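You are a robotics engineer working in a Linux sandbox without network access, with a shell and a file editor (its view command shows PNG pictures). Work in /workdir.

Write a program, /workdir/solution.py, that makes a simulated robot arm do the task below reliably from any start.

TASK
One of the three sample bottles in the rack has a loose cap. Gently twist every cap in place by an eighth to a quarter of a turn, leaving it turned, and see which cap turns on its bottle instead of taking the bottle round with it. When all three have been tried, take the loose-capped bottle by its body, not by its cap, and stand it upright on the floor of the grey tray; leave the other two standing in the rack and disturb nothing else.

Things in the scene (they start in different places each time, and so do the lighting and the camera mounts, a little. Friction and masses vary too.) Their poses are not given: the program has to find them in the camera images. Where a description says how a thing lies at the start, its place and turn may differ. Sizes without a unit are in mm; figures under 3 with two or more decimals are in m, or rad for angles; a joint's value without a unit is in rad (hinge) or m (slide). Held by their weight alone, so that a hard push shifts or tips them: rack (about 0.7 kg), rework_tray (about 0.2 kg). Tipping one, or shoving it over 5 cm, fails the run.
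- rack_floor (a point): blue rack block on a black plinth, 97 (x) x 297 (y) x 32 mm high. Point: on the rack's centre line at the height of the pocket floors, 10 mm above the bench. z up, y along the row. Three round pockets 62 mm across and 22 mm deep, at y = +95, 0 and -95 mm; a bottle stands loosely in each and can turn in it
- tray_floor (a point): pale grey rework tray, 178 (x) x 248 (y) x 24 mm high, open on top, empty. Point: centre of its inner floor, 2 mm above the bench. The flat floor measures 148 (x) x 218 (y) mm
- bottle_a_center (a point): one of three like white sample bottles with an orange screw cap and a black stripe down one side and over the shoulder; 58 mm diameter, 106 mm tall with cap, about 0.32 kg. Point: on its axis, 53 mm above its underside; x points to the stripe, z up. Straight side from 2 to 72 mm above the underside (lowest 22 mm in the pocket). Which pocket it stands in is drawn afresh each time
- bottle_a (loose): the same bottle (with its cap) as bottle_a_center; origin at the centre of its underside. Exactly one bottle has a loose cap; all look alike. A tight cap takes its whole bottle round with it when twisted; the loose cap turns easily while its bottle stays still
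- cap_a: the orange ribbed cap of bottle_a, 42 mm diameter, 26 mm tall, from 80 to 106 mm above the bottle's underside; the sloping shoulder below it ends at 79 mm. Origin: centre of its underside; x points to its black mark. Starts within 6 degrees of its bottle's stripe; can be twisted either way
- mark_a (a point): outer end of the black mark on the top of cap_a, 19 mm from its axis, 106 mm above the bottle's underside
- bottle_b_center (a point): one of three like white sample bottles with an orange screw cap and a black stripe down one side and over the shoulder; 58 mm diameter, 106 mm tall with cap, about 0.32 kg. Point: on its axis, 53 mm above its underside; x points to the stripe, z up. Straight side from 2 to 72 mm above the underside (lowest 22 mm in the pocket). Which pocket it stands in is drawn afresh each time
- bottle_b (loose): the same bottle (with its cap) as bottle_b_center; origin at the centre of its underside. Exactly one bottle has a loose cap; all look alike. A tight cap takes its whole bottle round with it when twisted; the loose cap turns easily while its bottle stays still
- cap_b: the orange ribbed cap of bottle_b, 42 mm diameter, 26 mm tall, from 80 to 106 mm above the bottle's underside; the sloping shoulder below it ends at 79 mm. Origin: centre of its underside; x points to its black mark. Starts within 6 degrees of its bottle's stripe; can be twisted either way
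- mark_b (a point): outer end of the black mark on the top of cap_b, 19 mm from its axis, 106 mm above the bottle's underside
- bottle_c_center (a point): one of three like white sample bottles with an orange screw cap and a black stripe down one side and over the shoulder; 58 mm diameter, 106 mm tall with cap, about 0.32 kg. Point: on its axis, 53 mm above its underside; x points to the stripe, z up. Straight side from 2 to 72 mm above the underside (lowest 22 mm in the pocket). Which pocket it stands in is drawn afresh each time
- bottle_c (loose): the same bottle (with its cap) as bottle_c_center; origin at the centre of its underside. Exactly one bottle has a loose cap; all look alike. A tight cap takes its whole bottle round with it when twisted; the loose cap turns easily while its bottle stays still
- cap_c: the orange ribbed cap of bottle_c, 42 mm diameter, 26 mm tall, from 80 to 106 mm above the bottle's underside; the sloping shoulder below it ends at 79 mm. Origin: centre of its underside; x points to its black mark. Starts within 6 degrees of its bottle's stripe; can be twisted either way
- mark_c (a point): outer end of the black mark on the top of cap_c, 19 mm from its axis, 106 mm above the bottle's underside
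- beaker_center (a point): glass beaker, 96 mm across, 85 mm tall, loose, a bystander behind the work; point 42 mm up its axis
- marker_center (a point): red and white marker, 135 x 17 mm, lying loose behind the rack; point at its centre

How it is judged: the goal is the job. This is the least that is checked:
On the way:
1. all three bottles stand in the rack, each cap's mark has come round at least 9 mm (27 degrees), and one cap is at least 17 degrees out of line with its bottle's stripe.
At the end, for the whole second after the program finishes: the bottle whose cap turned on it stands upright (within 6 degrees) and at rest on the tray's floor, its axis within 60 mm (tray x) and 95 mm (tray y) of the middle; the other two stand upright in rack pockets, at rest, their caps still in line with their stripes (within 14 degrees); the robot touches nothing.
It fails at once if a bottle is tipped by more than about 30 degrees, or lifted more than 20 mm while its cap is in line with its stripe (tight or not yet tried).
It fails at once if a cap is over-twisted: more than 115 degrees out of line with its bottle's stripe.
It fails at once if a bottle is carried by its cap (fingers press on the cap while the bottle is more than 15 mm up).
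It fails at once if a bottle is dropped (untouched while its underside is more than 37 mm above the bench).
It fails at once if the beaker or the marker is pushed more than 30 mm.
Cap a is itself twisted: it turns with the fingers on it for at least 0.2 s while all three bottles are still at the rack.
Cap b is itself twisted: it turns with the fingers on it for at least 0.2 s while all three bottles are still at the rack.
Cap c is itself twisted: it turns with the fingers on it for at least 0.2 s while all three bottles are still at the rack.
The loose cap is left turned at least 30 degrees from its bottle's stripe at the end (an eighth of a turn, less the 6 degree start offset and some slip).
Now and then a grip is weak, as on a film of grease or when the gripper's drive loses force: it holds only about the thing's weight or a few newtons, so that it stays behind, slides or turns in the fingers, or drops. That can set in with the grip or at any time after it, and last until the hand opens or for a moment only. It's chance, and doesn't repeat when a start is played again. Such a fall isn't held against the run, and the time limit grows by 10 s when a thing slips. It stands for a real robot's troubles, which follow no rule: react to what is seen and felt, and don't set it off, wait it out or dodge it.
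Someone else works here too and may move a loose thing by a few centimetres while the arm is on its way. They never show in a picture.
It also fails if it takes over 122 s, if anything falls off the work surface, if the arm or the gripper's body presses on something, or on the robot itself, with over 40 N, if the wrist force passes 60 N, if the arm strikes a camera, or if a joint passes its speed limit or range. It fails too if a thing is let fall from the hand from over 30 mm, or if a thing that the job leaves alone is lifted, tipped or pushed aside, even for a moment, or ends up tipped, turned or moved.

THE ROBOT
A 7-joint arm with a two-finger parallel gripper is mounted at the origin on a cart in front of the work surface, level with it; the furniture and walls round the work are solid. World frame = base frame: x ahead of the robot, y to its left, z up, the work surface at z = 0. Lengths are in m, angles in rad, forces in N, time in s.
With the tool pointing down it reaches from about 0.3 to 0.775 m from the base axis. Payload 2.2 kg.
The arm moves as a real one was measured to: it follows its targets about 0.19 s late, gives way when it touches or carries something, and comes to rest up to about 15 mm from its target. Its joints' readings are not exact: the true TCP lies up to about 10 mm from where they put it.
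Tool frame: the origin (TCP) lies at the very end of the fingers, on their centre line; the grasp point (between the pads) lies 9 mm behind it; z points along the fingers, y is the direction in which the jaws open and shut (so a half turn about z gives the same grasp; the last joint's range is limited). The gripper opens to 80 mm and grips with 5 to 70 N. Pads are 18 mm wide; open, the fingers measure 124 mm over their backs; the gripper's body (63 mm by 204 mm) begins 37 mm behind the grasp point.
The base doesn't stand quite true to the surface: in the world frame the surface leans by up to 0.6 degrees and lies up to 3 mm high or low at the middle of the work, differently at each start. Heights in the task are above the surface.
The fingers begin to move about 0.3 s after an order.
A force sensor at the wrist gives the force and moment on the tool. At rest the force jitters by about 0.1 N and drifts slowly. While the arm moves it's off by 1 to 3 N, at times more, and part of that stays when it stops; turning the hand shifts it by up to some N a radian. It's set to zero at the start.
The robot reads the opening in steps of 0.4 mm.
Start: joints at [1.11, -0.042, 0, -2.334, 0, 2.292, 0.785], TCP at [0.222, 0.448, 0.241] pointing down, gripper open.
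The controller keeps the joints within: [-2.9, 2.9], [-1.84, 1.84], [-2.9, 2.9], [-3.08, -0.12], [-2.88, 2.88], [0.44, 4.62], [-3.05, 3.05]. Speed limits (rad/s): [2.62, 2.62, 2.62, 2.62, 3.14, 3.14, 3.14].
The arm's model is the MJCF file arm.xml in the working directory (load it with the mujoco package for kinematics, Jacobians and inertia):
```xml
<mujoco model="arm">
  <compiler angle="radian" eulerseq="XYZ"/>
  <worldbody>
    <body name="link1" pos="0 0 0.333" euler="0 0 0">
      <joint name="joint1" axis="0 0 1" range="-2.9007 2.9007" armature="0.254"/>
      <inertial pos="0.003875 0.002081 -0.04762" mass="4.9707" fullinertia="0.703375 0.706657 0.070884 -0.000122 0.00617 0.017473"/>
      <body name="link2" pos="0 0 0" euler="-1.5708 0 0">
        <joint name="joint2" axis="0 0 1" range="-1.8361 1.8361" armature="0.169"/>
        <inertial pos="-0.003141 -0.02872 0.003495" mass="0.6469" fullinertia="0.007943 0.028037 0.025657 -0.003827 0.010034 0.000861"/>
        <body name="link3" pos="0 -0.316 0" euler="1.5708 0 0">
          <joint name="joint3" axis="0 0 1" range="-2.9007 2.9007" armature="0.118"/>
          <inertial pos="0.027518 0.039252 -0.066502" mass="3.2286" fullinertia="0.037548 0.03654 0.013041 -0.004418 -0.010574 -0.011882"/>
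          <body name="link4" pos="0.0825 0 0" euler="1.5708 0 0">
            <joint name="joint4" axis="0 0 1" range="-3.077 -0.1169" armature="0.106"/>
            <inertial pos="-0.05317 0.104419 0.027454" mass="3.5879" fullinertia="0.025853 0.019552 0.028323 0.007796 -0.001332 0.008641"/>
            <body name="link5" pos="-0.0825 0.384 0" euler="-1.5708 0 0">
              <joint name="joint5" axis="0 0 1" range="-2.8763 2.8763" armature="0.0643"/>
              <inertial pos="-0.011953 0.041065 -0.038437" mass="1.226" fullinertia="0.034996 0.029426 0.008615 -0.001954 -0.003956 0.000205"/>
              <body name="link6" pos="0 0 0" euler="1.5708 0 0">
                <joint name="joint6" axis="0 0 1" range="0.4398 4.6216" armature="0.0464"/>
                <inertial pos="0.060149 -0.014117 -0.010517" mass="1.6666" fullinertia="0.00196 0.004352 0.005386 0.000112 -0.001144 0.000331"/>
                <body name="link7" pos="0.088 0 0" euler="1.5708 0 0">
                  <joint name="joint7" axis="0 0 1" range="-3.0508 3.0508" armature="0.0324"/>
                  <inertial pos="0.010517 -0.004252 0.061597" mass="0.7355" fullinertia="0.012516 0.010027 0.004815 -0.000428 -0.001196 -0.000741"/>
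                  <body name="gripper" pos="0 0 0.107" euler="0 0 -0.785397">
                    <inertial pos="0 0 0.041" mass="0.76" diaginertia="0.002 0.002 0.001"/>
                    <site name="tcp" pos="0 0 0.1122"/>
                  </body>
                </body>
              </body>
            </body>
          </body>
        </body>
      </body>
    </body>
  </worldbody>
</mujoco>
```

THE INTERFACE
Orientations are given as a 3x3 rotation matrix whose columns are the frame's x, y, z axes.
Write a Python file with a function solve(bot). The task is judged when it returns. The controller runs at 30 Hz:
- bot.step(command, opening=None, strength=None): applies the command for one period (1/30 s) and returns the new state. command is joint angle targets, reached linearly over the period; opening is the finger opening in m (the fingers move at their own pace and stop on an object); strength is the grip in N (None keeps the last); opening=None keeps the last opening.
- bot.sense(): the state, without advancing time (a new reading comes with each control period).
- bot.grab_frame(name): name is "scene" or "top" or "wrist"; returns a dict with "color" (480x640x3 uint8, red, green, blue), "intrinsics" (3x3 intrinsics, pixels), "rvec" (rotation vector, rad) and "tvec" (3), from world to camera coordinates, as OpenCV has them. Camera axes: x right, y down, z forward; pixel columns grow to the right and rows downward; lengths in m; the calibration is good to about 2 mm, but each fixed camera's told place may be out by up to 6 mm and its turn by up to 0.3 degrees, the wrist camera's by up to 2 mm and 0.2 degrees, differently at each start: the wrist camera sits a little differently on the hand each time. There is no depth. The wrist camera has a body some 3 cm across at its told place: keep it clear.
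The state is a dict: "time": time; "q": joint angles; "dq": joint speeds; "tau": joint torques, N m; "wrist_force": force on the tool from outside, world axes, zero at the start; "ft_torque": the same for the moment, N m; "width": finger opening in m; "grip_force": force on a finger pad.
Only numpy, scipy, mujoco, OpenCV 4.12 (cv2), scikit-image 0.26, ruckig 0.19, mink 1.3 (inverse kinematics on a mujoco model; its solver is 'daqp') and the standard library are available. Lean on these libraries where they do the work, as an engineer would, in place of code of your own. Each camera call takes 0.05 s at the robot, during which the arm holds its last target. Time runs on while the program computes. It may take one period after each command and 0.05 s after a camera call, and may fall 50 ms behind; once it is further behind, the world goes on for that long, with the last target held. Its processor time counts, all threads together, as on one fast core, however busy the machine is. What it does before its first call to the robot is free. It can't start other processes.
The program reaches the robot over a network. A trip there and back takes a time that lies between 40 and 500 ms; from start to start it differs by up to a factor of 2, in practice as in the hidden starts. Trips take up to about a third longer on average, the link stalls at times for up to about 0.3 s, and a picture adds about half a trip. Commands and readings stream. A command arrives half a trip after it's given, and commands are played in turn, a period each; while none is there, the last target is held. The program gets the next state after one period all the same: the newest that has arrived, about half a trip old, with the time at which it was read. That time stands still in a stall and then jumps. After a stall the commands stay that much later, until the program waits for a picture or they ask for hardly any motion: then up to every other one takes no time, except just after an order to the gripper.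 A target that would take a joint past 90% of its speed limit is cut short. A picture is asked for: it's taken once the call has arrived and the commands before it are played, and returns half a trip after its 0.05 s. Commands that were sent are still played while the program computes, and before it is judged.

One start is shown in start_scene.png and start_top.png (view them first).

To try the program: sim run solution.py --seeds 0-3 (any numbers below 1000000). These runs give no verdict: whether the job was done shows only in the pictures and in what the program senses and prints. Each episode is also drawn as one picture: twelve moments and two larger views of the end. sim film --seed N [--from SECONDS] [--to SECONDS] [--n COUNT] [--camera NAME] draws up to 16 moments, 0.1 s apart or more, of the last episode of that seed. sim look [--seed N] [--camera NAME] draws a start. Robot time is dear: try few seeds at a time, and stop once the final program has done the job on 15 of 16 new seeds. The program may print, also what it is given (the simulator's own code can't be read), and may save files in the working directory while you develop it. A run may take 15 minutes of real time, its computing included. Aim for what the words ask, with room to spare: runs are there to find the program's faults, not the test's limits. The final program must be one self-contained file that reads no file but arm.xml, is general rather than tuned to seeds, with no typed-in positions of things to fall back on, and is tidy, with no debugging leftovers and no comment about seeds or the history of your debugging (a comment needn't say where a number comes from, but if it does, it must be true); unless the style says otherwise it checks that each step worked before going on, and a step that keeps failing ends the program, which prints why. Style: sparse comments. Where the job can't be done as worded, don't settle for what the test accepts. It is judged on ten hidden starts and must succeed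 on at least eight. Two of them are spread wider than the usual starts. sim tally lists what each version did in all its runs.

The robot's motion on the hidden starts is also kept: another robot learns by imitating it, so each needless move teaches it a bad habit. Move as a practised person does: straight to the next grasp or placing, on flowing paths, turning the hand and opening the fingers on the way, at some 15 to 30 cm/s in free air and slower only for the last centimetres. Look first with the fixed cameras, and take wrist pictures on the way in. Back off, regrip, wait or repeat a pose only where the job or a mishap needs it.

```bash
cd /workdir; ls -la; sim --help; nproc; cat arm.xml | head -5
```

View /workdir/start_scene.png

View /workdir/start_top.png

```text
total 736
drwxr-xr-x  3 agent agent   4096 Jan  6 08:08 .
drwxr-xr-x 23 root  root    4096 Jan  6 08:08 ..
-rw-r--r--  1 agent agent   2539 Jan  1  1970 arm.xml
drwxr-xr-x  2 agent agent   4096 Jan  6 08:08 pics
-rw-r--r--  1 agent agent 370059 Jan  1  1970 start_scene.png
-rw-r--r--  1 agent agent 361994 Jan  1  1970 start_top.png
usage: sim [-h] {run,look,film,tally} ...

positional arguments:
  {run,look,film,tally}

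options:
  -h, --help            show this help message and exit
4
<mujoco model="arm">
  <compiler angle="radian" eulerseq="XYZ"/>
  <worldbody>
    <body name="link1" pos="0 0 0.333" euler="0 0 0">
      <joint name="joint1" axis="0 0 1" range="-2.9007 2.9007" armature="0.254"/>
```

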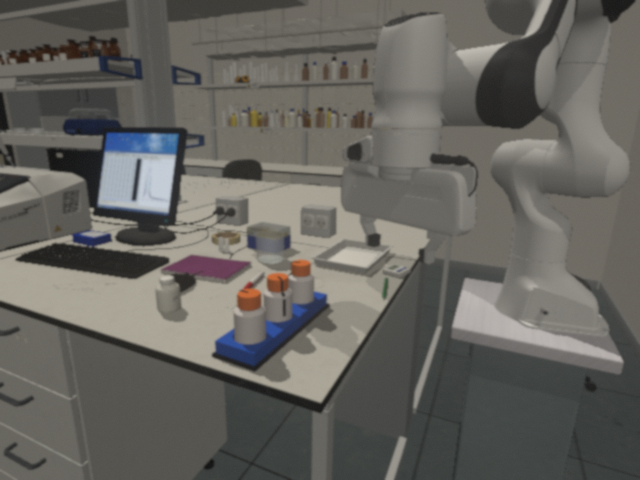

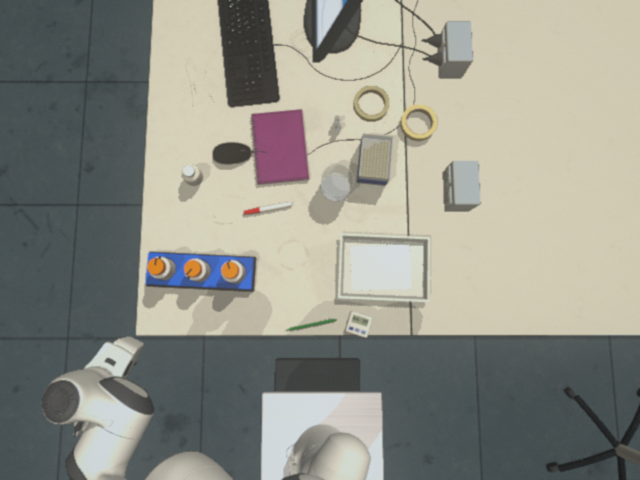

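```bash
cd /workdir; for c in run look film tally; do sim $c --help; done; ls pics; for s in 1 2 3 4 5 6; do sim look --seed $s --camera top; done; sim look --seed 1 --camera wrist; ls pics
```

```text
usage: sim run [-h] [--seeds SEEDS] [--film] program

positional arguments:
  program

options:
  -h, --help     show this help message and exit
  --seeds SEEDS
  --film
usage: sim look [-h] [--seed SEED] [--camera CAMERA]

options:
  -h, --help       show this help message and exit
  --seed SEED
  --camera CAMERA
usage: sim film [-h] [--seed SEED] [--from START] [--to STOP] [--n N]
                [--camera CAMERA]

options:
  -h, --help       show this help message and exit
  --seed SEED
  --from START
  --to STOP
  --n N
  --camera CAMERA
usage: sim tally [-h] [program]

positional arguments:
  program

options:
  -h, --help  show this help message and exit
picture: /workdir/pics/look_1.png
picture: /workdir/pics/look_2.png
picture: /workdir/pics/look_3.png
picture: /workdir/pics/look_4.png
picture: /workdir/pics/look_5.png
picture: /workdir/pics/look_6.png
picture: /workdir/pics/look_7.png
look_1.png
look_2.png
look_3.png
look_4.png
look_5.png
look_6.png
look_7.png
```

```bash
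cd /workdir; python -c "
import cv2,numpy as np
I=[cv2.imread(f'pics/look_{i}.png') for i in range(1,8)]
print([i.shape for i in I])
cv2.imwrite('pics/m.png',np.vstack([np.hstack(I[:3]),np.hstack(I[3:6])]))"
```

View /workdir/pics/m.png

View /workdir/pics/look_7.png

```text
[(480, 640, 3), (480, 640, 3), (480, 640, 3), (480, 640, 3), (480, 640, 3), (480, 640, 3), (480, 640, 3)]
```

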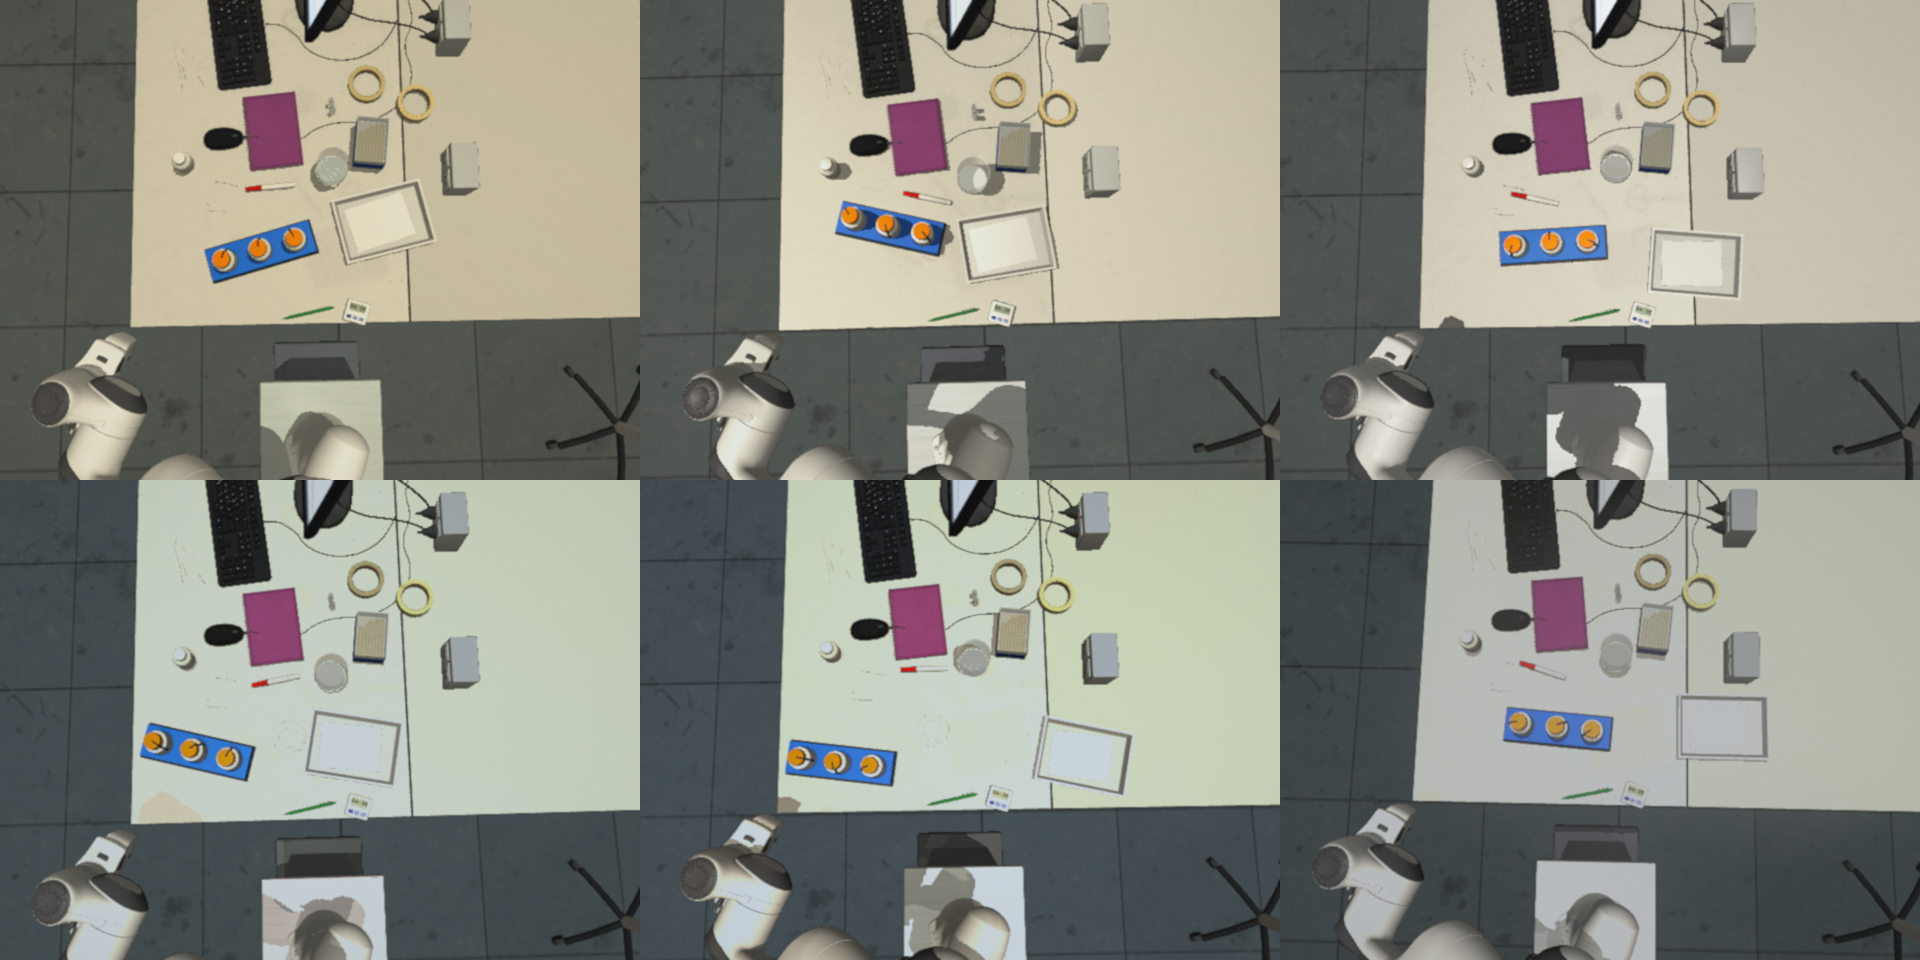

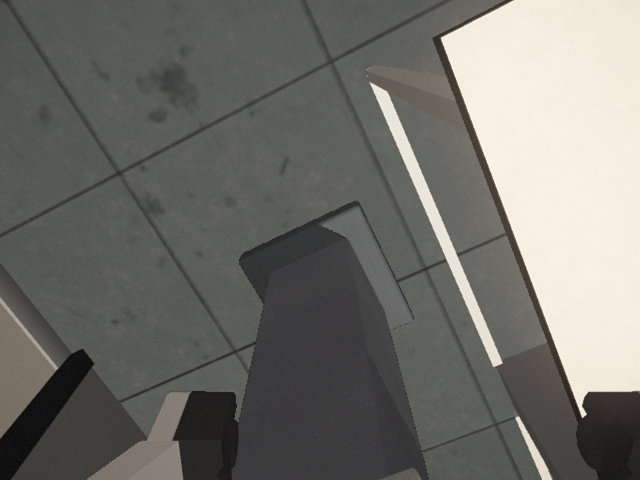

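```bash
mkdir -p /workdir/d; cd /workdir; cat > probe.py <<'E'
import numpy as np, mujoco, mink, cv2, pickle, time, os
M=mujoco.MjModel.from_xml_path('arm.xml')
cfg=mink.Configuration(M)
def fk(q):
    cfg.update(np.array(q)); T=cfg.get_transform_frame_to_world('tcp','site'); return T.translation(),T.rotation().as_matrix()
def down(y):
    c,s=np.cos(y),np.sin(y); return np.array([[c,s,0],[s,-c,0],[0,0,-1.]])
ft=mink.FrameTask('tcp','site',1,1); pt=mink.PostureTask(M,cost=[0,0,.03,0,0,0,0]); pt.set_target(np.zeros(7))
def ik(p,y,q):
    cfg.update(q); ft.set_target(mink.SE3.from_rotation_and_translation(mink.SO3.from_matrix(down(y)),p))
    for i in range(3): cfg.integrate_inplace(mink.solve_ik(cfg,[ft,pt],1,'daqp',1e-6),1)
    return cfg.q.copy()
def solve(bot):
    L=[];F=[]
    def grab(n):
        t=bot.sense()['time'];f=bot.grab_frame(n);s=bot.sense();F.append((n,f,s,len(L)));print(n,t,s['time']);return f
    f=grab('top');grab('scene');grab('wrist')
    h=cv2.cvtColor(f['color'],cv2.COLOR_RGB2HSV)
    m=((h[...,0]>7)&(h[...,0]<24)&(h[...,1]>150)&(h[...,2]>110)).astype('u1')
    n,l,st,c=cv2.connectedComponentsWithStats(cv2.morphologyEx(m,cv2.MORPH_CLOSE,np.ones((3,3))))
    R=cv2.Rodrigues(np.array(f['rvec']))[0];o=-R.T@np.ravel(f['tvec']);C=[]
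    for i in np.argsort(-st[1:,4])[:3]+1:
        d=R.T@np.linalg.inv(f['intrinsics'])@[*c[i],1];C.append(o+d*(.116-o[2])/d[2])
    C.sort(key=lambda p:-p[1]);print(C)
    S=dict(q=np.array(bot.sense()['q']));p,R=fk(S['q']);S['x']=np.r_[p,np.arctan2(R[1,0],R[0,0])];print(S)
    def go(x,T,hold=30,op=None):
        x0=S['x'];n=int(T*30)
        for k in range(1,n+1+hold):
            u=min(k/n,1);u=u**3*(10-15*u+6*u*u);y=x0+(x-x0)*u
            S['q']=ik(y[:3],y[3],S['q']);s=bot.step(S['q'],op);L.append((S['q'],s))
        S['x']=x;print('err',np.round((fk(s['q'])[0]-x[:3])*1e3,1),np.round(s['q']-S['q'],4))
    go(np.r_[C[0][:2],.2,0.],2);grab('wrist');grab('top')
    go(np.r_[C[0][:2],.145,0.],1);grab('wrist')
    go(np.r_[C[0][:2],.145,1.1],1.2,op=.06);grab('wrist')
    go(np.r_[C[1][:2],.145,1.1],1);grab('wrist')
    go(np.r_[C[1][:2],.145,1.57],1);grab('wrist');grab('top');grab('scene')
    go(np.r_[C[2][:2],.145,2.1],1,op=.042);grab('wrist');grab('top')
    for d in ([.002,0,0,0],[.002,0,0,0],[.004,0,0,0],[-.004,0,0,0],[-.004,0,0,0],[0,.003,0,0],[0,.003,0,0],[0,0,.003,0],[0,0,.003,0]):
        go(S['x']+d,.3,20)
    go(np.r_[.5,-.14,.145,1.57],1.5,op=0.0);grab('wrist')
    pickle.dump((L,F),open(f'd/probe_{int(C[0][1]*1e4)}.pkl','wb'))
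E
sim run probe.py --seeds 1-2; ls d
```

```text
seed 1: ran (32.02 s)
  peaks (forces smoothed over 0.04 s; joint_speed as a share of its limit): {'wrist_N': 1.07, 'joint_speed': 0.51}
  printed:
    top 0.0 0.325
    scene 0.325 0.7833
    wrist 0.7833 1.2167
    [array([0.46707872, 0.24844767, 0.116     ]), array([0.4926976, 0.1568719, 0.116    ]), array([0.51674736, 0.06770693, 0.116     ])]
    {'q': array([ 1.10990366e+00, -4.17824349e-02,  1.01054139e-04, -2.33739944e+00,
           -4.47922871e-06,  2.29249141e+00,  7.85398068e-01]), 'x': array([0.22175264, 0.4466962 , 0.23986482, 1.11000682])}
    err [-6.5 -4.8 -2.1] [ 0.0061 -0.0108 -0.0082 -0.0168  0.     -0.0093 -0.0124]
    wrist 4.2 4.6667
    top 4.6667 5.0833
    err [-2.9 -3.1 -2.2] [ 0.0061  0.0021 -0.0082  0.0016  0.     -0.0197 -0.0122]
    wrist 7.1 7.575
    err [-2.4 -2.5 -1.9] [ 0.0061  0.0021 -0.0078  0.0016  0.     -0.0168  0.0132]
    wrist 9.7667 10.2333
    err [ 2.  -0.7 -6. ] [ 0.0047  0.0239 -0.0068  0.0208  0.     -0.0177  0.0128]
    wrist 12.225 12.6833
    err [ 2.  -0.7 -6. ] [ 0.0047  0.0239 -0.0067  0.0208  0.     -0.0175  0.0129]
    wrist 14.6833 15.1417
    top 15.1417 15.575
    scene 15.575 16.0333
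    err [-2.5 -1.4 -6.1] [ 0.0043  0.0134 -0.0061  0.0051  0.     -0.0118  0.0129]
    wrist 18.025 18.475
    top 18.475 18.9333
    err [-4.4 -1.4 -6. ] [ 0.0048  0.0087 -0.0061 -0.0018  0.     -0.0093  0.0131]
    err [-4.9 -1.2 -4.8] [ 0.0053  0.004  -0.0061 -0.0056  0.     -0.007   0.0134]
    err [-5.9 -0.8 -2.5] [ 0.0063 -0.0054 -0.0061 -0.0134  0.     -0.0023  0.0141]
    err [-1.9 -0.8 -2.5] [ 0.0053  0.004  -0.0061  0.0006  0.     -0.007   0.0131]
    err [ 0.6 -1.  -3.7] [ 0.0043  0.0134 -0.0061  0.0114  0.     -0.0116  0.0121]
    err [ 0.3 -2.  -3.7] [-0.0014  0.0125 -0.0024  0.01    0.     -0.0111  0.0064]
    err [-0.  -2.8 -3.7] [-0.0052  0.0115 -0.0001  0.0085  0.     -0.0106  0.0007]
    err [ 0.  -2.8 -6.7] [-0.0052  0.0179 -0.0001  0.0078  0.     -0.0035  0.0007]
    err [ 0.9 -2.7 -7.2] [-0.0052  0.0194 -0.0001  0.0069  0.      0.0037  0.0007]
    err [-6.3  0.3 -3.2] [ 0.0043 -0.0018 -0.0067 -0.0085  0.     -0.0109 -0.0127]
    wrist 30.125 30.5833
seed 2: ran (30.8 s)
  peaks (forces smoothed over 0.04 s; joint_speed as a share of its limit): {'wrist_N': 1.21, 'joint_speed': 0.51}; upsets: ['rework_tray was moved 19 mm at 27.6 s']
  printed:
    top 0.0 0.25
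    scene 0.25 0.6083
    wrist 0.6083 0.9583
    [array([0.59824519, 0.28797937, 0.116     ]), array([0.57422551, 0.19590633, 0.116     ]), array([0.55147894, 0.10383999, 0.116     ])]
    {'q': array([ 1.10990053e+00, -4.17992989e-02,  1.02227259e-04, -2.33741575e+00,
           -5.90131016e-07,  2.29249130e+00,  7.85398557e-01]), 'x': array([0.22175085, 0.44669131, 0.23986622, 1.11000181])}
    err [-3.  -3.8 -3.4] [ 0.0051 -0.0133 -0.0085 -0.0335  0.      0.0302 -0.0128]
    wrist 3.9667 4.35
    top 4.35 4.7
    err [-4.3 -4.6 -2.9] [ 0.0052 -0.0022 -0.0085 -0.0071  0.     -0.0151 -0.0124]
    wrist 6.7 7.075
    err [-4.1 -3.6 -2.6] [ 0.0052 -0.0022 -0.0074 -0.0071  0.     -0.0123  0.0133]
    wrist 9.275 9.6417
    err [ 2.1 -0.8 -6.1] [ 0.0042  0.0226 -0.0063  0.0227  0.     -0.0187  0.013 ]
    wrist 11.6417 12.0083
    err [ 2.2 -0.8 -6.1] [ 0.0042  0.0226 -0.0063  0.0227  0.     -0.0185  0.013 ]
    wrist 14.0083 14.3667
    top 14.3667 14.7333
    scene 14.7333 15.1
    err [ 1.7 -0.9 -6.1] [ 0.0038  0.0229 -0.0056  0.0215  0.     -0.0191  0.0129]
    wrist 17.1 17.4667
    top 17.4667 17.8333
    err [-0.2 -0.9 -6.1] [ 0.0045  0.0182 -0.0056  0.0142  0.     -0.0161  0.0133]
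    err [-2.1 -0.9 -6.1] [ 0.0051  0.0135 -0.0056  0.0069  0.     -0.0131  0.0137]
    err [-4.9 -0.6 -5.1] [ 0.0064  0.0041 -0.0056 -0.0055  0.     -0.0075  0.0144]
    err [-0.9 -0.6 -5.1] [ 0.0051  0.0135 -0.0056  0.0093  0.     -0.0128  0.0131]
    err [ 1.7 -0.9 -6.2] [ 0.0038  0.0229 -0.0056  0.0212  0.     -0.0181  0.0118]
    err [ 1.4 -1.8 -6.2] [-0.0014  0.0216 -0.0021  0.0191  0.     -0.0174  0.0066]
    err [ 0.9 -2.5 -6.2] [-0.0049  0.0202  0.0002  0.0169  0.     -0.0166  0.0013]
    err [ 1.8 -2.4 -6.7] [-0.0049  0.0215  0.0002  0.0161  0.     -0.01    0.0014]
    err [ 2.7 -2.2 -6.9] [-0.0049  0.0224  0.0002  0.0153  0.     -0.0034  0.0013]
    err [ 0.6 -2.2 -5.7] [ 0.0044  0.022  -0.0078  0.0196  0.     -0.0188 -0.0133]
    wrist 29.0333 29.4
seed 1 drawn, picture: /workdir/pics/film_2_1.png
seed 2 drawn, picture: /workdir/pics/film_2_2.png
2 run
probe_2484.pkl
probe_2879.pkl
```

```bash
cd /workdir; cat > an.py <<'E'
import pickle,numpy as np,cv2
from probe import fk
np.set_printoptions(precision=4,suppress=True,linewidth=170)
for fn in ['2484','2879']:
    L,F=pickle.load(open(f'd/probe_{fn}.pkl','rb'))
    W=[]
    for n,f,s,k in F:
        R=cv2.Rodrigues(np.array(f['rvec']))[0];o=-R.T@np.ravel(f['tvec'])
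        if n=='wrist':
            p,Rt=fk(s['q']);print(n,Rt.T@(o-p),cv2.Rodrigues(Rt.T@R.T)[0].ravel(),s['width']);W.append(f['color'][...,::-1])
        else: print(n,o,f['intrinsics'].ravel(),list(f))
    print(Rt.T@R.T,f['intrinsics'],s)
    cv2.imwrite(f'pics/w{fn}.png',np.vstack([np.hstack(W[1:4]),np.hstack([W[5],W[6],W[7]])]))
E
python an.py; python -c "import matplotlib"
```

View /workdir/pics/w2484.png

View /workdir/pics/film_2_2.png

```text
top [0.401  0.0261 1.3948] [514.7093   0.     313.7856   0.     514.7093 230.3228   0.       0.       1.    ] ['color', 'intrinsics', 'rvec', 'tvec']
scene [0.1284 0.9722 0.4009] [398.3214   0.     312.0573   0.     398.3214 236.6892   0.       0.       1.    ] ['color', 'intrinsics', 'rvec', 'tvec']
wrist [ 0.0775 -0.0242 -0.0927] [-0.2838 -0.2844  1.5525] 0.08034
wrist [ 0.0775 -0.0242 -0.0927] [-0.2838 -0.2844  1.5525] 0.08034
top [0.401  0.0261 1.3948] [514.7093   0.     313.7856   0.     514.7093 230.3228   0.       0.       1.    ] ['color', 'intrinsics', 'rvec', 'tvec']
wrist [ 0.0775 -0.0242 -0.0927] [-0.2838 -0.2844  1.5525] 0.08034
wrist [ 0.0775 -0.0242 -0.0927] [-0.2838 -0.2844  1.5525] 0.06006
wrist [ 0.0775 -0.0242 -0.0927] [-0.2838 -0.2844  1.5525] 0.06006
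wrist [ 0.0775 -0.0242 -0.0927] [-0.2838 -0.2844  1.5525] 0.06006
top [0.401  0.0261 1.3948] [514.7093   0.     313.7856   0.     514.7093 230.3228   0.       0.       1.    ] ['color', 'intrinsics', 'rvec', 'tvec']
scene [0.1284 0.9722 0.4009] [398.3214   0.     312.0573   0.     398.3214 236.6892   0.       0.       1.    ] ['color', 'intrinsics', 'rvec', 'tvec']
wrist [ 0.0775 -0.0242 -0.0927] [-0.2838 -0.2844  1.5525] 0.04212
top [0.401  0.0261 1.3948] [514.7093   0.     313.7856   0.     514.7093 230.3228   0.       0.       1.    ] ['color', 'intrinsics', 'rvec', 'tvec']
wrist [ 0.0775 -0.0242 -0.0927] [-0.2838 -0.2844  1.5525] 0.00039
[[-0.0005 -0.9352 -0.3542]
 [ 1.     -0.0004 -0.0004]
 [ 0.0003 -0.3542  0.9352]] [[485.9419   0.     315.5124]
 [  0.     485.9419 241.4227]
 [  0.       0.       1.    ]] {'time': 30.5833, 'q': array([-0.2687,  0.1866, -0.0067, -2.3389, -0.    ,  2.5079, -1.0703]), 'dq': array([-0.0008,  0.0018,  0.    , -0.0002, -0.0019,  0.0008,  0.0016]), 'tau': array([  0.0053, -32.426 ,   0.7068,  19.8687,   0.5353,   3.0965,   0.3192]), 'wrist_force': array([1.1535, 1.375 , 0.1742]), 'ft_torque': array([-0.0387, -0.0189, -0.0098]), 'grip_force': 0.0, 'width': 0.00039}
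top [0.3732 0.008  1.4215] [514.7093   0.     313.7856   0.     514.7093 230.3228   0.       0.       1.    ] ['color', 'intrinsics', 'rvec', 'tvec']
scene [0.1036 0.9505 0.409 ] [398.3214   0.     312.0573   0.     398.3214 236.6892   0.       0.       1.    ] ['color', 'intrinsics', 'rvec', 'tvec']
wrist [ 0.0775 -0.0242 -0.0927] [-0.2838 -0.2844  1.5525] 0.08034
wrist [ 0.0775 -0.0242 -0.0927] [-0.2838 -0.2844  1.5525] 0.08034
top [0.3732 0.008  1.4215] [514.7093   0.     313.7856   0.     514.7093 230.3228   0.       0.       1.    ] ['color', 'intrinsics', 'rvec', 'tvec']
wrist [ 0.0775 -0.0242 -0.0927] [-0.2838 -0.2844  1.5525] 0.08034
wrist [ 0.0775 -0.0242 -0.0927] [-0.2838 -0.2844  1.5525] 0.06006
wrist [ 0.0775 -0.0242 -0.0927] [-0.2838 -0.2844  1.5525] 0.06006
wrist [ 0.0775 -0.0242 -0.0927] [-0.2838 -0.2844  1.5525] 0.06006
top [0.3732 0.008  1.4215] [514.7093   0.     313.7856   0.     514.7093 230.3228   0.       0.       1.    ] ['color', 'intrinsics', 'rvec', 'tvec']
scene [0.1036 0.9505 0.409 ] [398.3214   0.     312.0573   0.     398.3214 236.6892   0.       0.       1.    ] ['color', 'intrinsics', 'rvec', 'tvec']
wrist [ 0.0775 -0.0242 -0.0927] [-0.2838 -0.2844  1.5525] 0.04212
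top [0.3732 0.008  1.4215] [514.7093   0.     313.7856   0.     514.7093 230.3228   0.       0.       1.    ] ['color', 'intrinsics', 'rvec', 'tvec']
wrist [ 0.0775 -0.0242 -0.0927] [-0.2838 -0.2844  1.5525] 0.00039
[[-0.0005 -0.9352 -0.3542]
 [ 1.     -0.0004 -0.0004]
 [ 0.0003 -0.3542  0.9352]] [[485.9419   0.     315.5124]
 [  0.     485.9419 241.4227]
 [  0.       0.       1.    ]] {'time': 29.4, 'q': array([-0.2686,  0.2104, -0.0078, -2.3107, -0.    ,  2.5   , -1.0709]), 'dq': array([-0.0018, -0.0005, -0.0007, -0.0004, -0.0011, -0.0005,  0.0006]), 'tau': array([ -0.2031, -34.3933,   0.6265,  18.3807,   0.5118,   3.0813,   0.3164]), 'wrist_force': array([0.2977, 0.5442, 0.0275]), 'ft_torque': array([-0.0559, -0.0159,  0.004 ]), 'grip_force': 0.0, 'width': 0.00039}
Traceback (most recent call last):
  File "<string>", line 1, in <module>
    import matplotlib
ModuleNotFoundError: No module named 'matplotlib'
```

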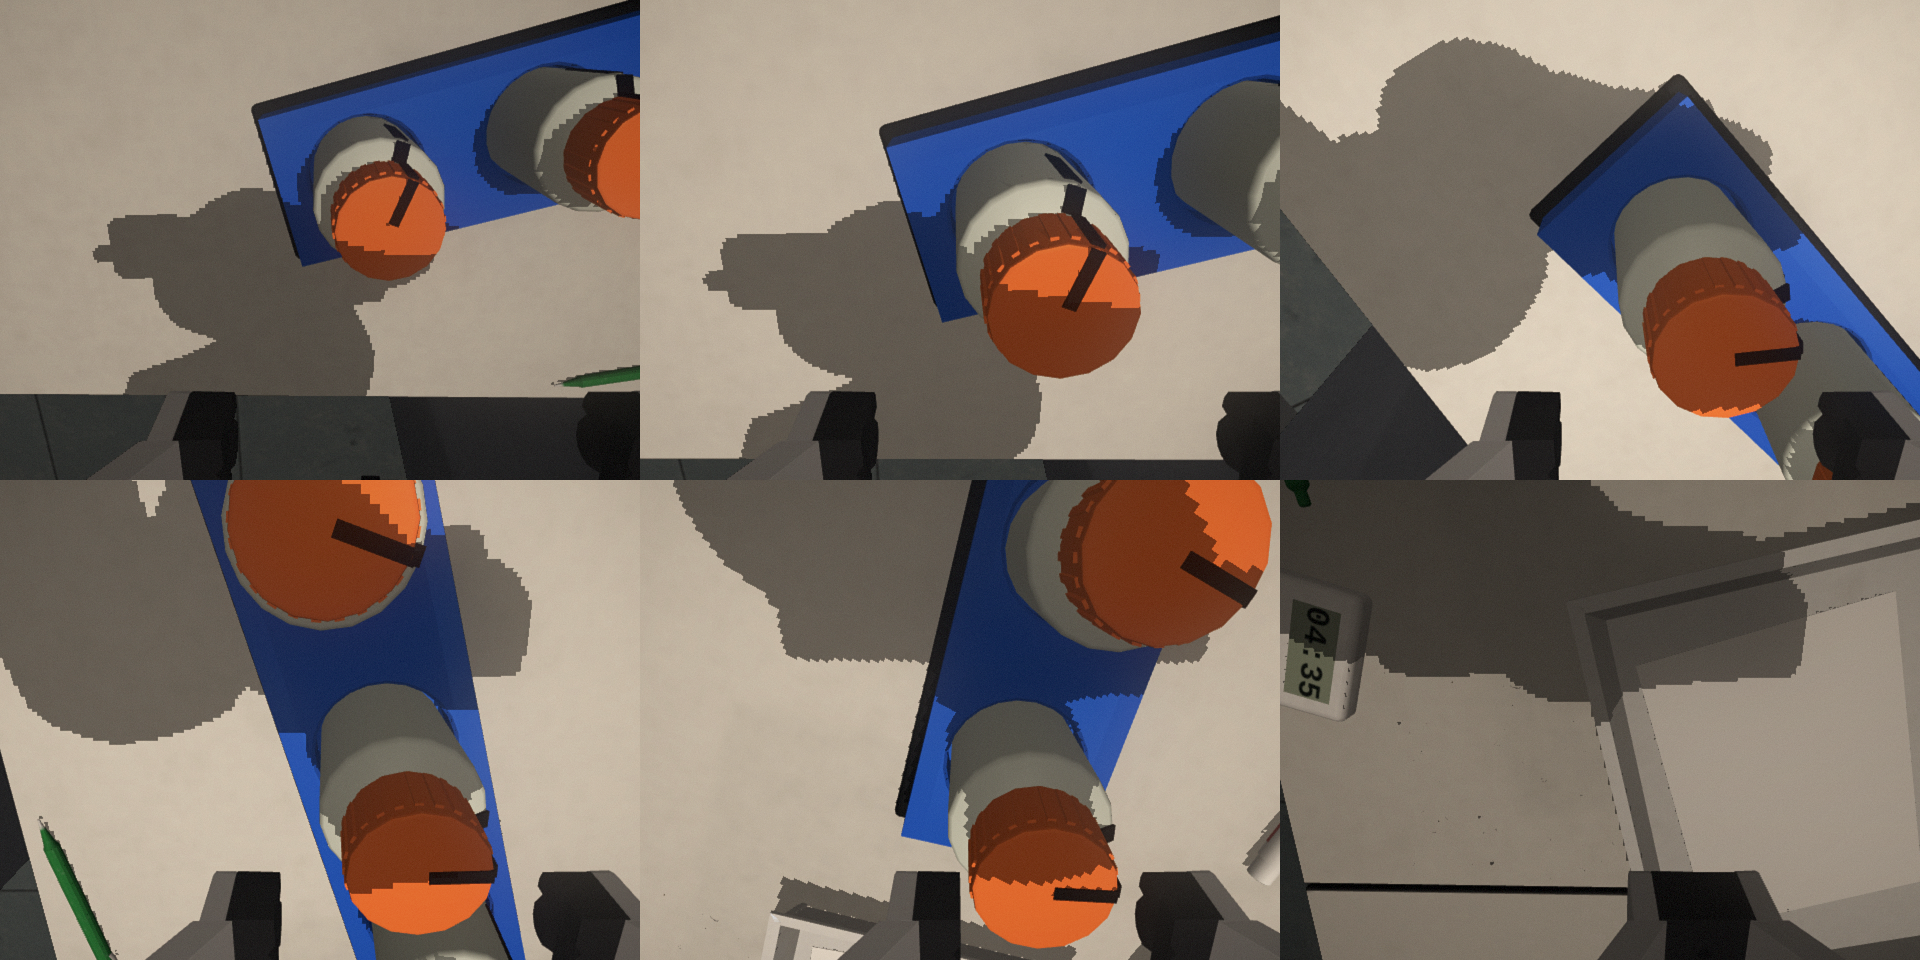

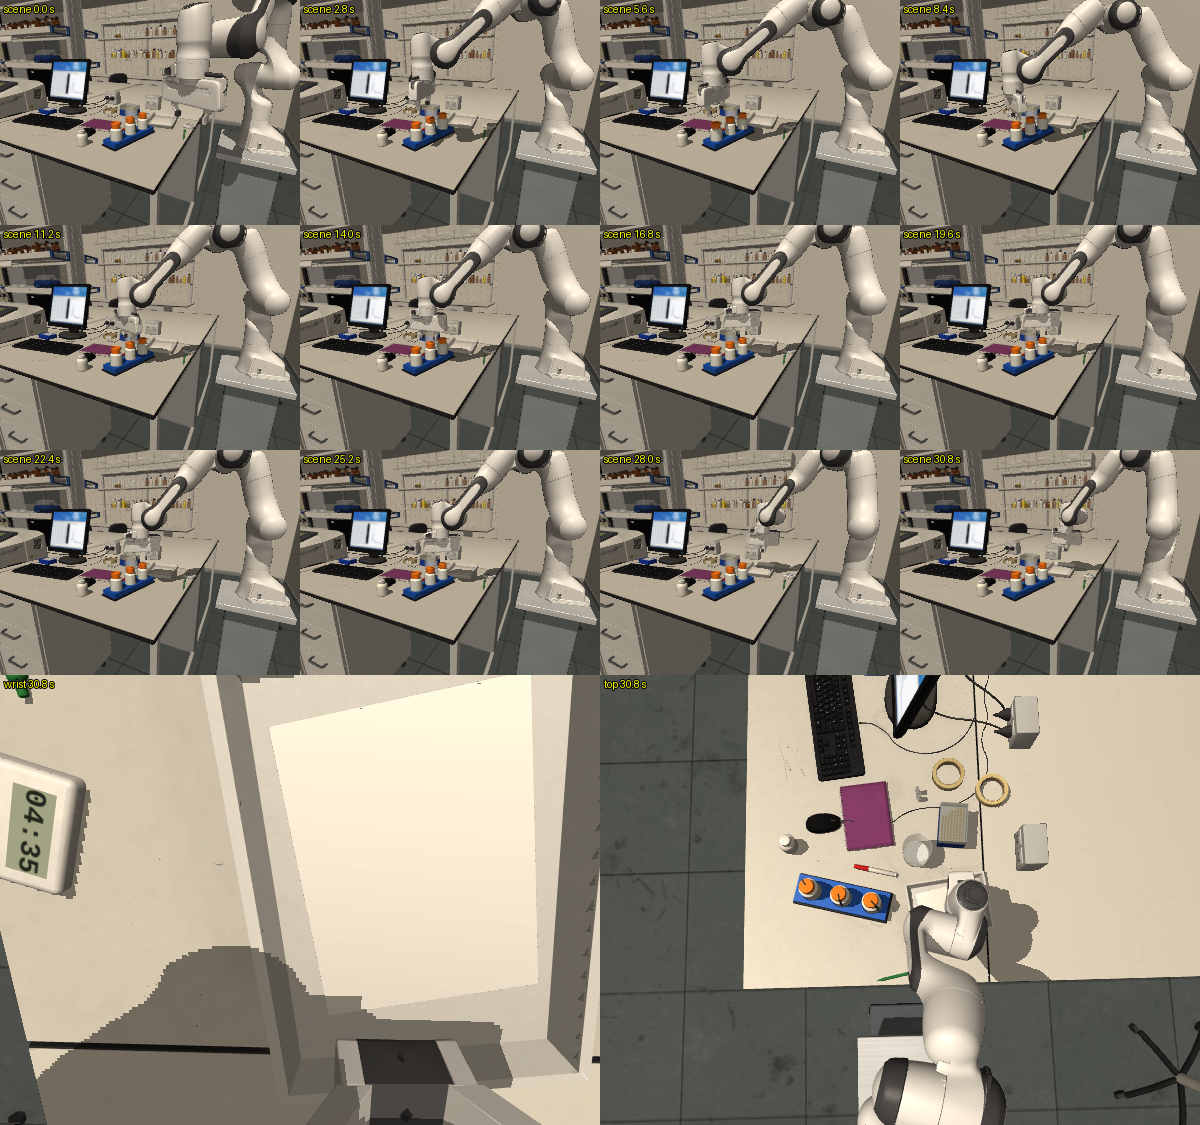

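```bash
cd /workdir; cat > an2.py <<'E'
import pickle,numpy as np,cv2,mujoco
from scipy.optimize import least_squares
np.set_printoptions(precision=3,suppress=True,linewidth=170)
M=mujoco.MjModel.from_xml_path('arm.xml');D=mujoco.MjData(M)
def jg(q):
    D.qpos[:]=q;D.qvel[:]=0;mujoco.mj_forward(M,D);J=np.zeros((6,7));mujoco.mj_jacSite(M,D,J[:3],J[3:],0)
    return J,D.qfrc_bias.copy()
for fn in ['2484','2879']:
    L,F=pickle.load(open(f'd/probe_{fn}.pkl','rb'))
    print(np.array([s['time'] for _,s in L[:40]]))
    for k in list(range(0,95,4)):
        c,s=L[k];J,g=jg(s['q']);print(k,s['time'],s['tau']-g,s['dq'],s['wrist_force'])
    idx=[k for k in range(20,len(L)) if np.abs(L[k][0]-L[k-17][0]).max()<1e-4]
    A=[]
    for k in idx:
        c,s=L[k];J,g=jg(s['q']);A.append((J,c-s['q'],s['tau']-g))
    def res(x):
        o=[]
        for J,e,t in A:
            Jf=J.copy();Jf[:3]+=np.cross(J[3:].T,[0,0,x[9]]).T
            o.append((np.diag(x[:7])+Jf.T@np.diag([x[7]]*3+[x[8]]*3)@Jf)@e-t+x[10:17])
        return np.ravel(o)
    r=least_squares(res,np.r_[40,30,50,25,35,25,10,750,15,0,np.zeros(7)]);print(r.x,r.fun.reshape(-1,7).std(0))
    for J,e,t in A[::14]:print(e*1e3,t)
E
python an2.py
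```

```text
[1.25  1.283 1.308 1.342 1.383 1.417 1.442 1.483 1.508 1.542 1.575 1.617 1.642 1.683 1.708 1.75  1.775 1.808 1.842 1.875 1.908 1.95  1.983 2.017 2.042 2.075 2.1   2.15
 2.183 2.192 2.242 2.283 2.308 2.342 2.375 2.417 2.442 2.475 2.517 2.55 ]
0 1.25 [-0.203 -0.237 -0.22   0.408 -0.001  0.072  0.025] [ 0.001 -0.002  0.    -0.    -0.001  0.002  0.001] [ 0.036 -0.073  0.062]
4 1.3833 [-0.214 -0.233 -0.216  0.408  0.     0.073  0.027] [ 0.     0.002  0.001 -0.    -0.    -0.001 -0.   ] [-0.     0.063 -0.012]
8 1.5083 [-0.204 -0.235 -0.215  0.416  0.005  0.063  0.045] [-0.001 -0.    -0.001  0.002  0.001 -0.002 -0.001] [-0.004  0.046  0.099]
12 1.6417 [-0.323 -0.253 -0.318  0.257  0.006  0.177  0.055] [ 0.001  0.001 -0.001 -0.018 -0.     0.    -0.   ] [-0.152  0.49  -0.083]
16 1.775 [-1.283 -0.397 -1.058  0.339  0.093  0.27   0.275] [-0.011  0.     0.001 -0.014  0.001 -0.001 -0.001] [-0.392  0.32  -0.046]
20 1.9083 [-2.098 -0.587 -1.786  0.179  0.106  0.387  0.352] [-0.091  0.003  0.002 -0.02  -0.     0.002  0.076] [-0.192  0.76   0.638]
24 2.0417 [-2.443 -0.907 -2.163  0.122  0.084  0.64   0.375] [-0.213 -0.003 -0.002 -0.044 -0.002  0.002  0.158] [-1.204  0.79   0.39 ]
28 2.1833 [-2.37  -1.174 -2.1    0.094  0.077  0.813  0.38 ] [-0.33  -0.002 -0.014 -0.063  0.     0.036  0.233] [ 0.146  1.353 -0.237]
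32 2.3083 [-2.304 -1.152 -2.026  0.163  0.05   0.804  0.393] [-0.442  0.001 -0.018 -0.085 -0.     0.074  0.297] [0.259 0.424 1.05 ]
36 2.4417 [-1.887 -0.648 -1.699  0.322  0.055  0.832  0.385] [-0.541 -0.    -0.015 -0.081 -0.001  0.088  0.353] [-1.916 -0.912  0.168]
40 2.575 [-1.348  0.257 -1.276  0.362  0.042  0.836  0.381] [-0.598  0.021 -0.01  -0.041 -0.001  0.083  0.392] [-1.076  1.221 -0.56 ]
44 2.7167 [-0.778  0.548 -0.854  0.943  0.033  0.807  0.374] [-0.6    0.089 -0.004 -0.001  0.002  0.111  0.415] [-1.095 -1.956  1.24 ]
48 2.85 [-0.281  0.192 -0.409  2.101  0.05   0.873  0.347] [-0.55   0.147 -0.003  0.053  0.001  0.097  0.411] [-1.437 -1.023 -0.084]
52 2.9833 [ 0.074 -0.057 -0.015  2.032  0.04   0.889  0.316] [-0.463  0.2   -0.001  0.153  0.001  0.048  0.382] [-3.193 -0.952 -0.385]
56 3.1083 [ 0.314 -0.266  0.304  1.806  0.058  0.863  0.308] [-0.358  0.209 -0.001  0.188 -0.     0.016  0.325] [-1.982 -1.776 -0.306]
60 3.2333 [ 0.47  -0.465  0.608  1.712  0.059  0.855  0.307] [-0.25   0.181 -0.001  0.17   0.001  0.001  0.252] [-2.123 -0.312 -1.114]
64 3.3833 [ 0.449 -0.644  0.775  1.691  0.098  0.811  0.278] [-0.123  0.119 -0.001  0.112 -0.001  0.     0.152] [-2.879 -1.473 -0.361]
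68 3.5167 [ 0.126 -0.605  0.676  1.739  0.114  0.787  0.292] [-0.036  0.056 -0.     0.056 -0.001  0.002  0.078] [-3.817 -0.458 -0.026]
72 3.65 [-0.269 -0.395  0.432  1.79   0.137  0.774  0.302] [-0.001  0.013 -0.002  0.014 -0.    -0.002  0.036] [-3.368 -0.011 -0.339]
76 3.775 [-0.292 -0.262  0.404  1.798  0.141  0.752  0.306] [ 0.001 -0.     0.001  0.004  0.001 -0.001  0.012] [-3.372 -0.041 -0.043]
80 3.9083 [-0.302 -0.275  0.413  1.811  0.128  0.755  0.319] [ 0.     0.001 -0.002 -0.001  0.     0.     0.005] [-3.488 -0.166 -0.006]
84 4.0417 [-0.29  -0.267  0.403  1.816  0.151  0.756  0.321] [ 0.     0.002 -0.     0.001  0.     0.002 -0.001] [-3.518  0.046 -0.052]
88 4.175 [-0.297 -0.275  0.41   1.811  0.138  0.762  0.323] [ 0.001 -0.    -0.001  0.001 -0.001 -0.001  0.   ] [-3.459 -0.054 -0.077]
92 5.2083 [-0.29  -0.273  0.418  1.813  0.133  0.753  0.313] [ 0.002 -0.001  0.     0.     0.001  0.001 -0.   ] [-3.465 -0.145 -0.032]
[  43.634   28.314   43.502   23.772 3751.798   21.383    9.314  422.095   14.772    0.123   -0.064    0.095    0.024    0.048    0.023    0.045    0.036] [0.064 0.033 0.055 0.036 0.024 0.028 0.023]
[-6.112 10.757  8.239 17.106 -0.011  9.324 14.089] [-0.281 -0.264  0.406  1.787  0.138  0.748  0.301]
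[-6.113 10.76   8.245 16.778 -0.011  9.327 12.365] [-0.3   -0.261  0.413  1.813  0.145  0.759  0.32 ]
[-6.117 -2.093  8.243 -1.589 -0.009 19.685 12.188] [-0.3   -0.781  0.455  0.849  0.156  0.899  0.326]
[ -6.118  -2.091   7.788  -1.589  -0.014  16.784 -13.327] [ 0.033 -0.653  0.739  0.728 -0.19   0.751 -0.311]
[ -4.697 -23.854   6.776 -20.855  -0.013  17.747 -12.797] [ 0.178 -2.065  0.776  0.155 -0.187  0.76  -0.31 ]
[ -4.697 -23.855   6.684 -20.823  -0.011  17.529 -13.02 ] [ 0.18  -2.088  0.755  0.157 -0.212  0.767 -0.317]
[ -4.335 -13.419   6.119  -5.119  -0.013  11.825 -13.068] [ 0.204 -1.931  0.747  1.245 -0.207  0.858 -0.312]
[ -5.324  -4.022   6.116   5.629  -0.014   6.969 -13.432] [ 0.052 -1.428  0.637  1.673 -0.203  0.76  -0.32 ]
[ -4.333 -13.416   6.113 -11.41   -0.012  11.565 -12.083] [ 0.192 -1.268  0.74   0.276 -0.205  0.564 -0.295]
[  5.181 -17.869   0.12   -7.754  -0.016   3.453  -0.691] [ 0.839 -2.067  0.706  0.964 -0.123  0.501 -0.069]
[-4.326  1.793  6.703  8.525 -0.011 10.872 13.631] [ 0.017 -0.952  0.561  1.673  0.092  0.852  0.319]
[1.    1.033 1.067 1.1   1.133 1.158 1.2   1.233 1.267 1.3   1.325 1.358 1.4   1.433 1.467 1.5   1.533 1.567 1.6   1.633 1.658 1.7   1.733 1.767 1.8   1.833 1.867 1.892
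 1.925 1.967 2.    2.025 2.067 2.1   2.125 2.167 2.192 2.233 2.267 2.3  ]
0 1.0 [-0.044 -0.484 -0.051  0.296 -0.009  0.044  0.042] [ 0.002 -0.003  0.     0.    -0.001 -0.001  0.   ] [-0.095  0.06   0.04 ]
4 1.1333 [-0.043 -0.488 -0.047  0.295 -0.01   0.044  0.04 ] [-0.002  0.    -0.001  0.001  0.002  0.002  0.   ] [ 0.017 -0.01  -0.017]
8 1.2667 [-0.042 -0.3   -0.062 -0.162  0.005  0.075  0.037] [ 0.     0.003 -0.001 -0.006 -0.    -0.     0.001] [-0.078  0.036  0.162]
12 1.4 [-0.617 -0.533 -0.487  0.283  0.012  0.216  0.129] [-0.001  0.    -0.002 -0.015 -0.001 -0.001 -0.   ] [ 0.283 -0.183 -0.372]
16 1.5333 [-1.864 -0.34  -1.501  0.281  0.116  0.272  0.344] [-0.05   0.001  0.001 -0.006 -0.    -0.001  0.004] [-0.309  0.393 -0.715]
20 1.6583 [-2.535  0.007 -2.145  0.357  0.085  0.387  0.361] [-0.176  0.007 -0.004  0.    -0.     0.001  0.062] [-1.29   0.161 -0.234]
24 1.8 [-2.751  0.151 -2.377  1.181  0.065  0.765  0.372] [-0.341  0.034 -0.015  0.001  0.001  0.002  0.113] [-1.116  0.685 -0.245]
28 1.925 [-2.535  0.314 -2.196  1.932  0.036  0.839  0.393] [-0.481  0.094 -0.02   0.045 -0.001  0.046  0.16 ] [-2.737 -0.436  0.425]
32 2.0667 [-2.139  0.47  -1.929  1.963  0.038  0.833  0.38 ] [-0.598  0.212 -0.018  0.187 -0.002  0.035  0.231] [ 0.287 -0.728 -1.244]
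36 2.1917 [-1.727  0.46  -1.623  1.896  0.029  0.824  0.395] [-0.649  0.323 -0.011  0.33   0.001  0.008  0.299] [-0.671  1.317 -0.117]
40 2.3167 [-1.236  0.362 -1.243  1.78   0.026  0.611  0.387] [-0.65   0.429 -0.005  0.459 -0.002  0.001  0.362] [ 0.12  -0.083 -0.72 ]
44 2.4667 [-0.581  0.084 -0.621  1.681  0.044  0.042  0.366] [-0.585  0.518 -0.003  0.583  0.     0.     0.414] [-0.958 -1.294 -0.428]
48 2.6 [-0.013 -0.327 -0.031  1.598  0.054 -0.697  0.34 ] [-0.494  0.551 -0.001  0.636 -0.     0.     0.425] [ 0.023 -0.471  0.388]
52 2.7333 [ 0.447 -0.997  0.525  1.685  0.082 -0.686  0.319] [-0.381  0.52   0.     0.65  -0.003 -0.123  0.393] [ 0.718  0.075 -1.961]
56 2.8667 [ 0.77  -1.304  0.977  1.582  0.107 -0.66   0.301] [-0.264  0.439 -0.001  0.578 -0.001 -0.155  0.325] [-0.968 -0.575  0.098]
60 3.0 [ 0.872 -1.429  1.235  1.477  0.133 -0.647  0.294] [-0.157  0.316 -0.002  0.435 -0.001 -0.132  0.228] [-0.024 -1.441  0.25 ]
64 3.1333 [ 0.649 -1.4    1.21   1.505  0.168 -0.644  0.286] [-0.064  0.186  0.     0.259 -0.003 -0.084  0.133] [-0.225 -1.054  0.315]
68 3.2667 [ 0.005 -1.146  0.83   1.641  0.176 -0.633  0.313] [-0.002  0.073  0.001  0.112 -0.    -0.04   0.062] [-0.923 -1.061 -0.233]
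72 3.3917 [-0.114 -0.729  0.744  1.754  0.177 -0.625  0.321] [-0.001  0.01  -0.001  0.031 -0.001 -0.02   0.023] [-0.873 -0.852  0.124]
76 3.525 [-0.115 -0.497  0.743  1.717  0.174 -0.629  0.311] [ 0.001  0.001 -0.     0.008 -0.    -0.009  0.007] [-0.991 -0.773  0.048]
80 3.6667 [-0.112 -0.505  0.739  1.757  0.179 -0.642  0.311] [-0.     0.002 -0.001  0.     0.    -0.003  0.003] [-0.98  -0.946  0.228]
84 3.7917 [-0.111 -0.508  0.729  1.771  0.17  -0.617  0.316] [-0.002 -0.001  0.001 -0.001 -0.001  0.     0.001] [-1.049 -0.785  0.073]
88 3.9333 [-0.125 -0.505  0.739  1.756  0.177 -0.625  0.321] [-0.    -0.    -0.     0.003 -0.001 -0.003 -0.   ] [-1.059 -0.841  0.086]
92 4.8083 [-0.121 -0.524  0.739  1.76   0.179 -0.628  0.311] [-0.    -0.001 -0.001 -0.002 -0.001 -0.    -0.001] [-1.006 -0.679  0.051]
[  37.008   28.257   64.064   22.599 3740.745   25.475    8.428  437.148   16.149    0.123   -0.284   -0.009   -0.189   -0.171    0.014   -0.059    0.037] [0.019 0.024 0.045 0.038 0.018 0.03  0.015]
[ -5.151  13.292   8.525  34.445  -0.006 -31.254  13.81 ] [-0.125 -0.49   0.747  1.706  0.173 -0.633  0.309]
[ -5.149  13.296   8.527  33.451  -0.01  -30.205  12.815] [-0.119 -0.513  0.743  1.772  0.171 -0.621  0.317]
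[-5.154  2.229  8.522  7.129 -0.009 15.131 12.368] [-0.154 -1.154  0.759  1.253  0.175  0.86   0.308]
[ -5.154   2.23    7.415   7.129  -0.007  12.345 -13.36 ] [ 0.037 -1.074  0.821  1.146 -0.117  0.726 -0.317]
[ -4.24  -22.647   6.343 -22.736  -0.008  18.716 -12.98 ] [ 0.087 -2.416  0.73   0.067 -0.169  0.748 -0.313]
[ -4.241 -22.647   6.315 -22.736  -0.01   18.478 -13.08 ] [ 0.091 -2.441  0.728  0.087 -0.182  0.753 -0.318]
[ -3.811 -22.935   5.632 -21.546  -0.013  19.11  -12.996] [ 0.047 -2.403  0.595  0.123 -0.192  0.84  -0.308]
[ -5.121 -13.51    5.628  -6.852  -0.014  13.059 -13.666] [-0.168 -2.212  0.429  1.014 -0.189  0.844 -0.309]
[ -3.752 -22.921   5.629 -21.14   -0.014  18.093 -11.775] [ 0.029 -2.398  0.584  0.131 -0.18   0.812 -0.299]
[  4.94  -21.551  -0.192 -16.133  -0.015   9.978  -1.347] [ 0.659 -2.421  0.574  0.368 -0.112  0.585 -0.055]
[ -4.452 -22.003   7.77  -19.623  -0.014  18.764  13.638] [-0.191 -2.148  0.466  0.12   0.078  0.822  0.315]
```

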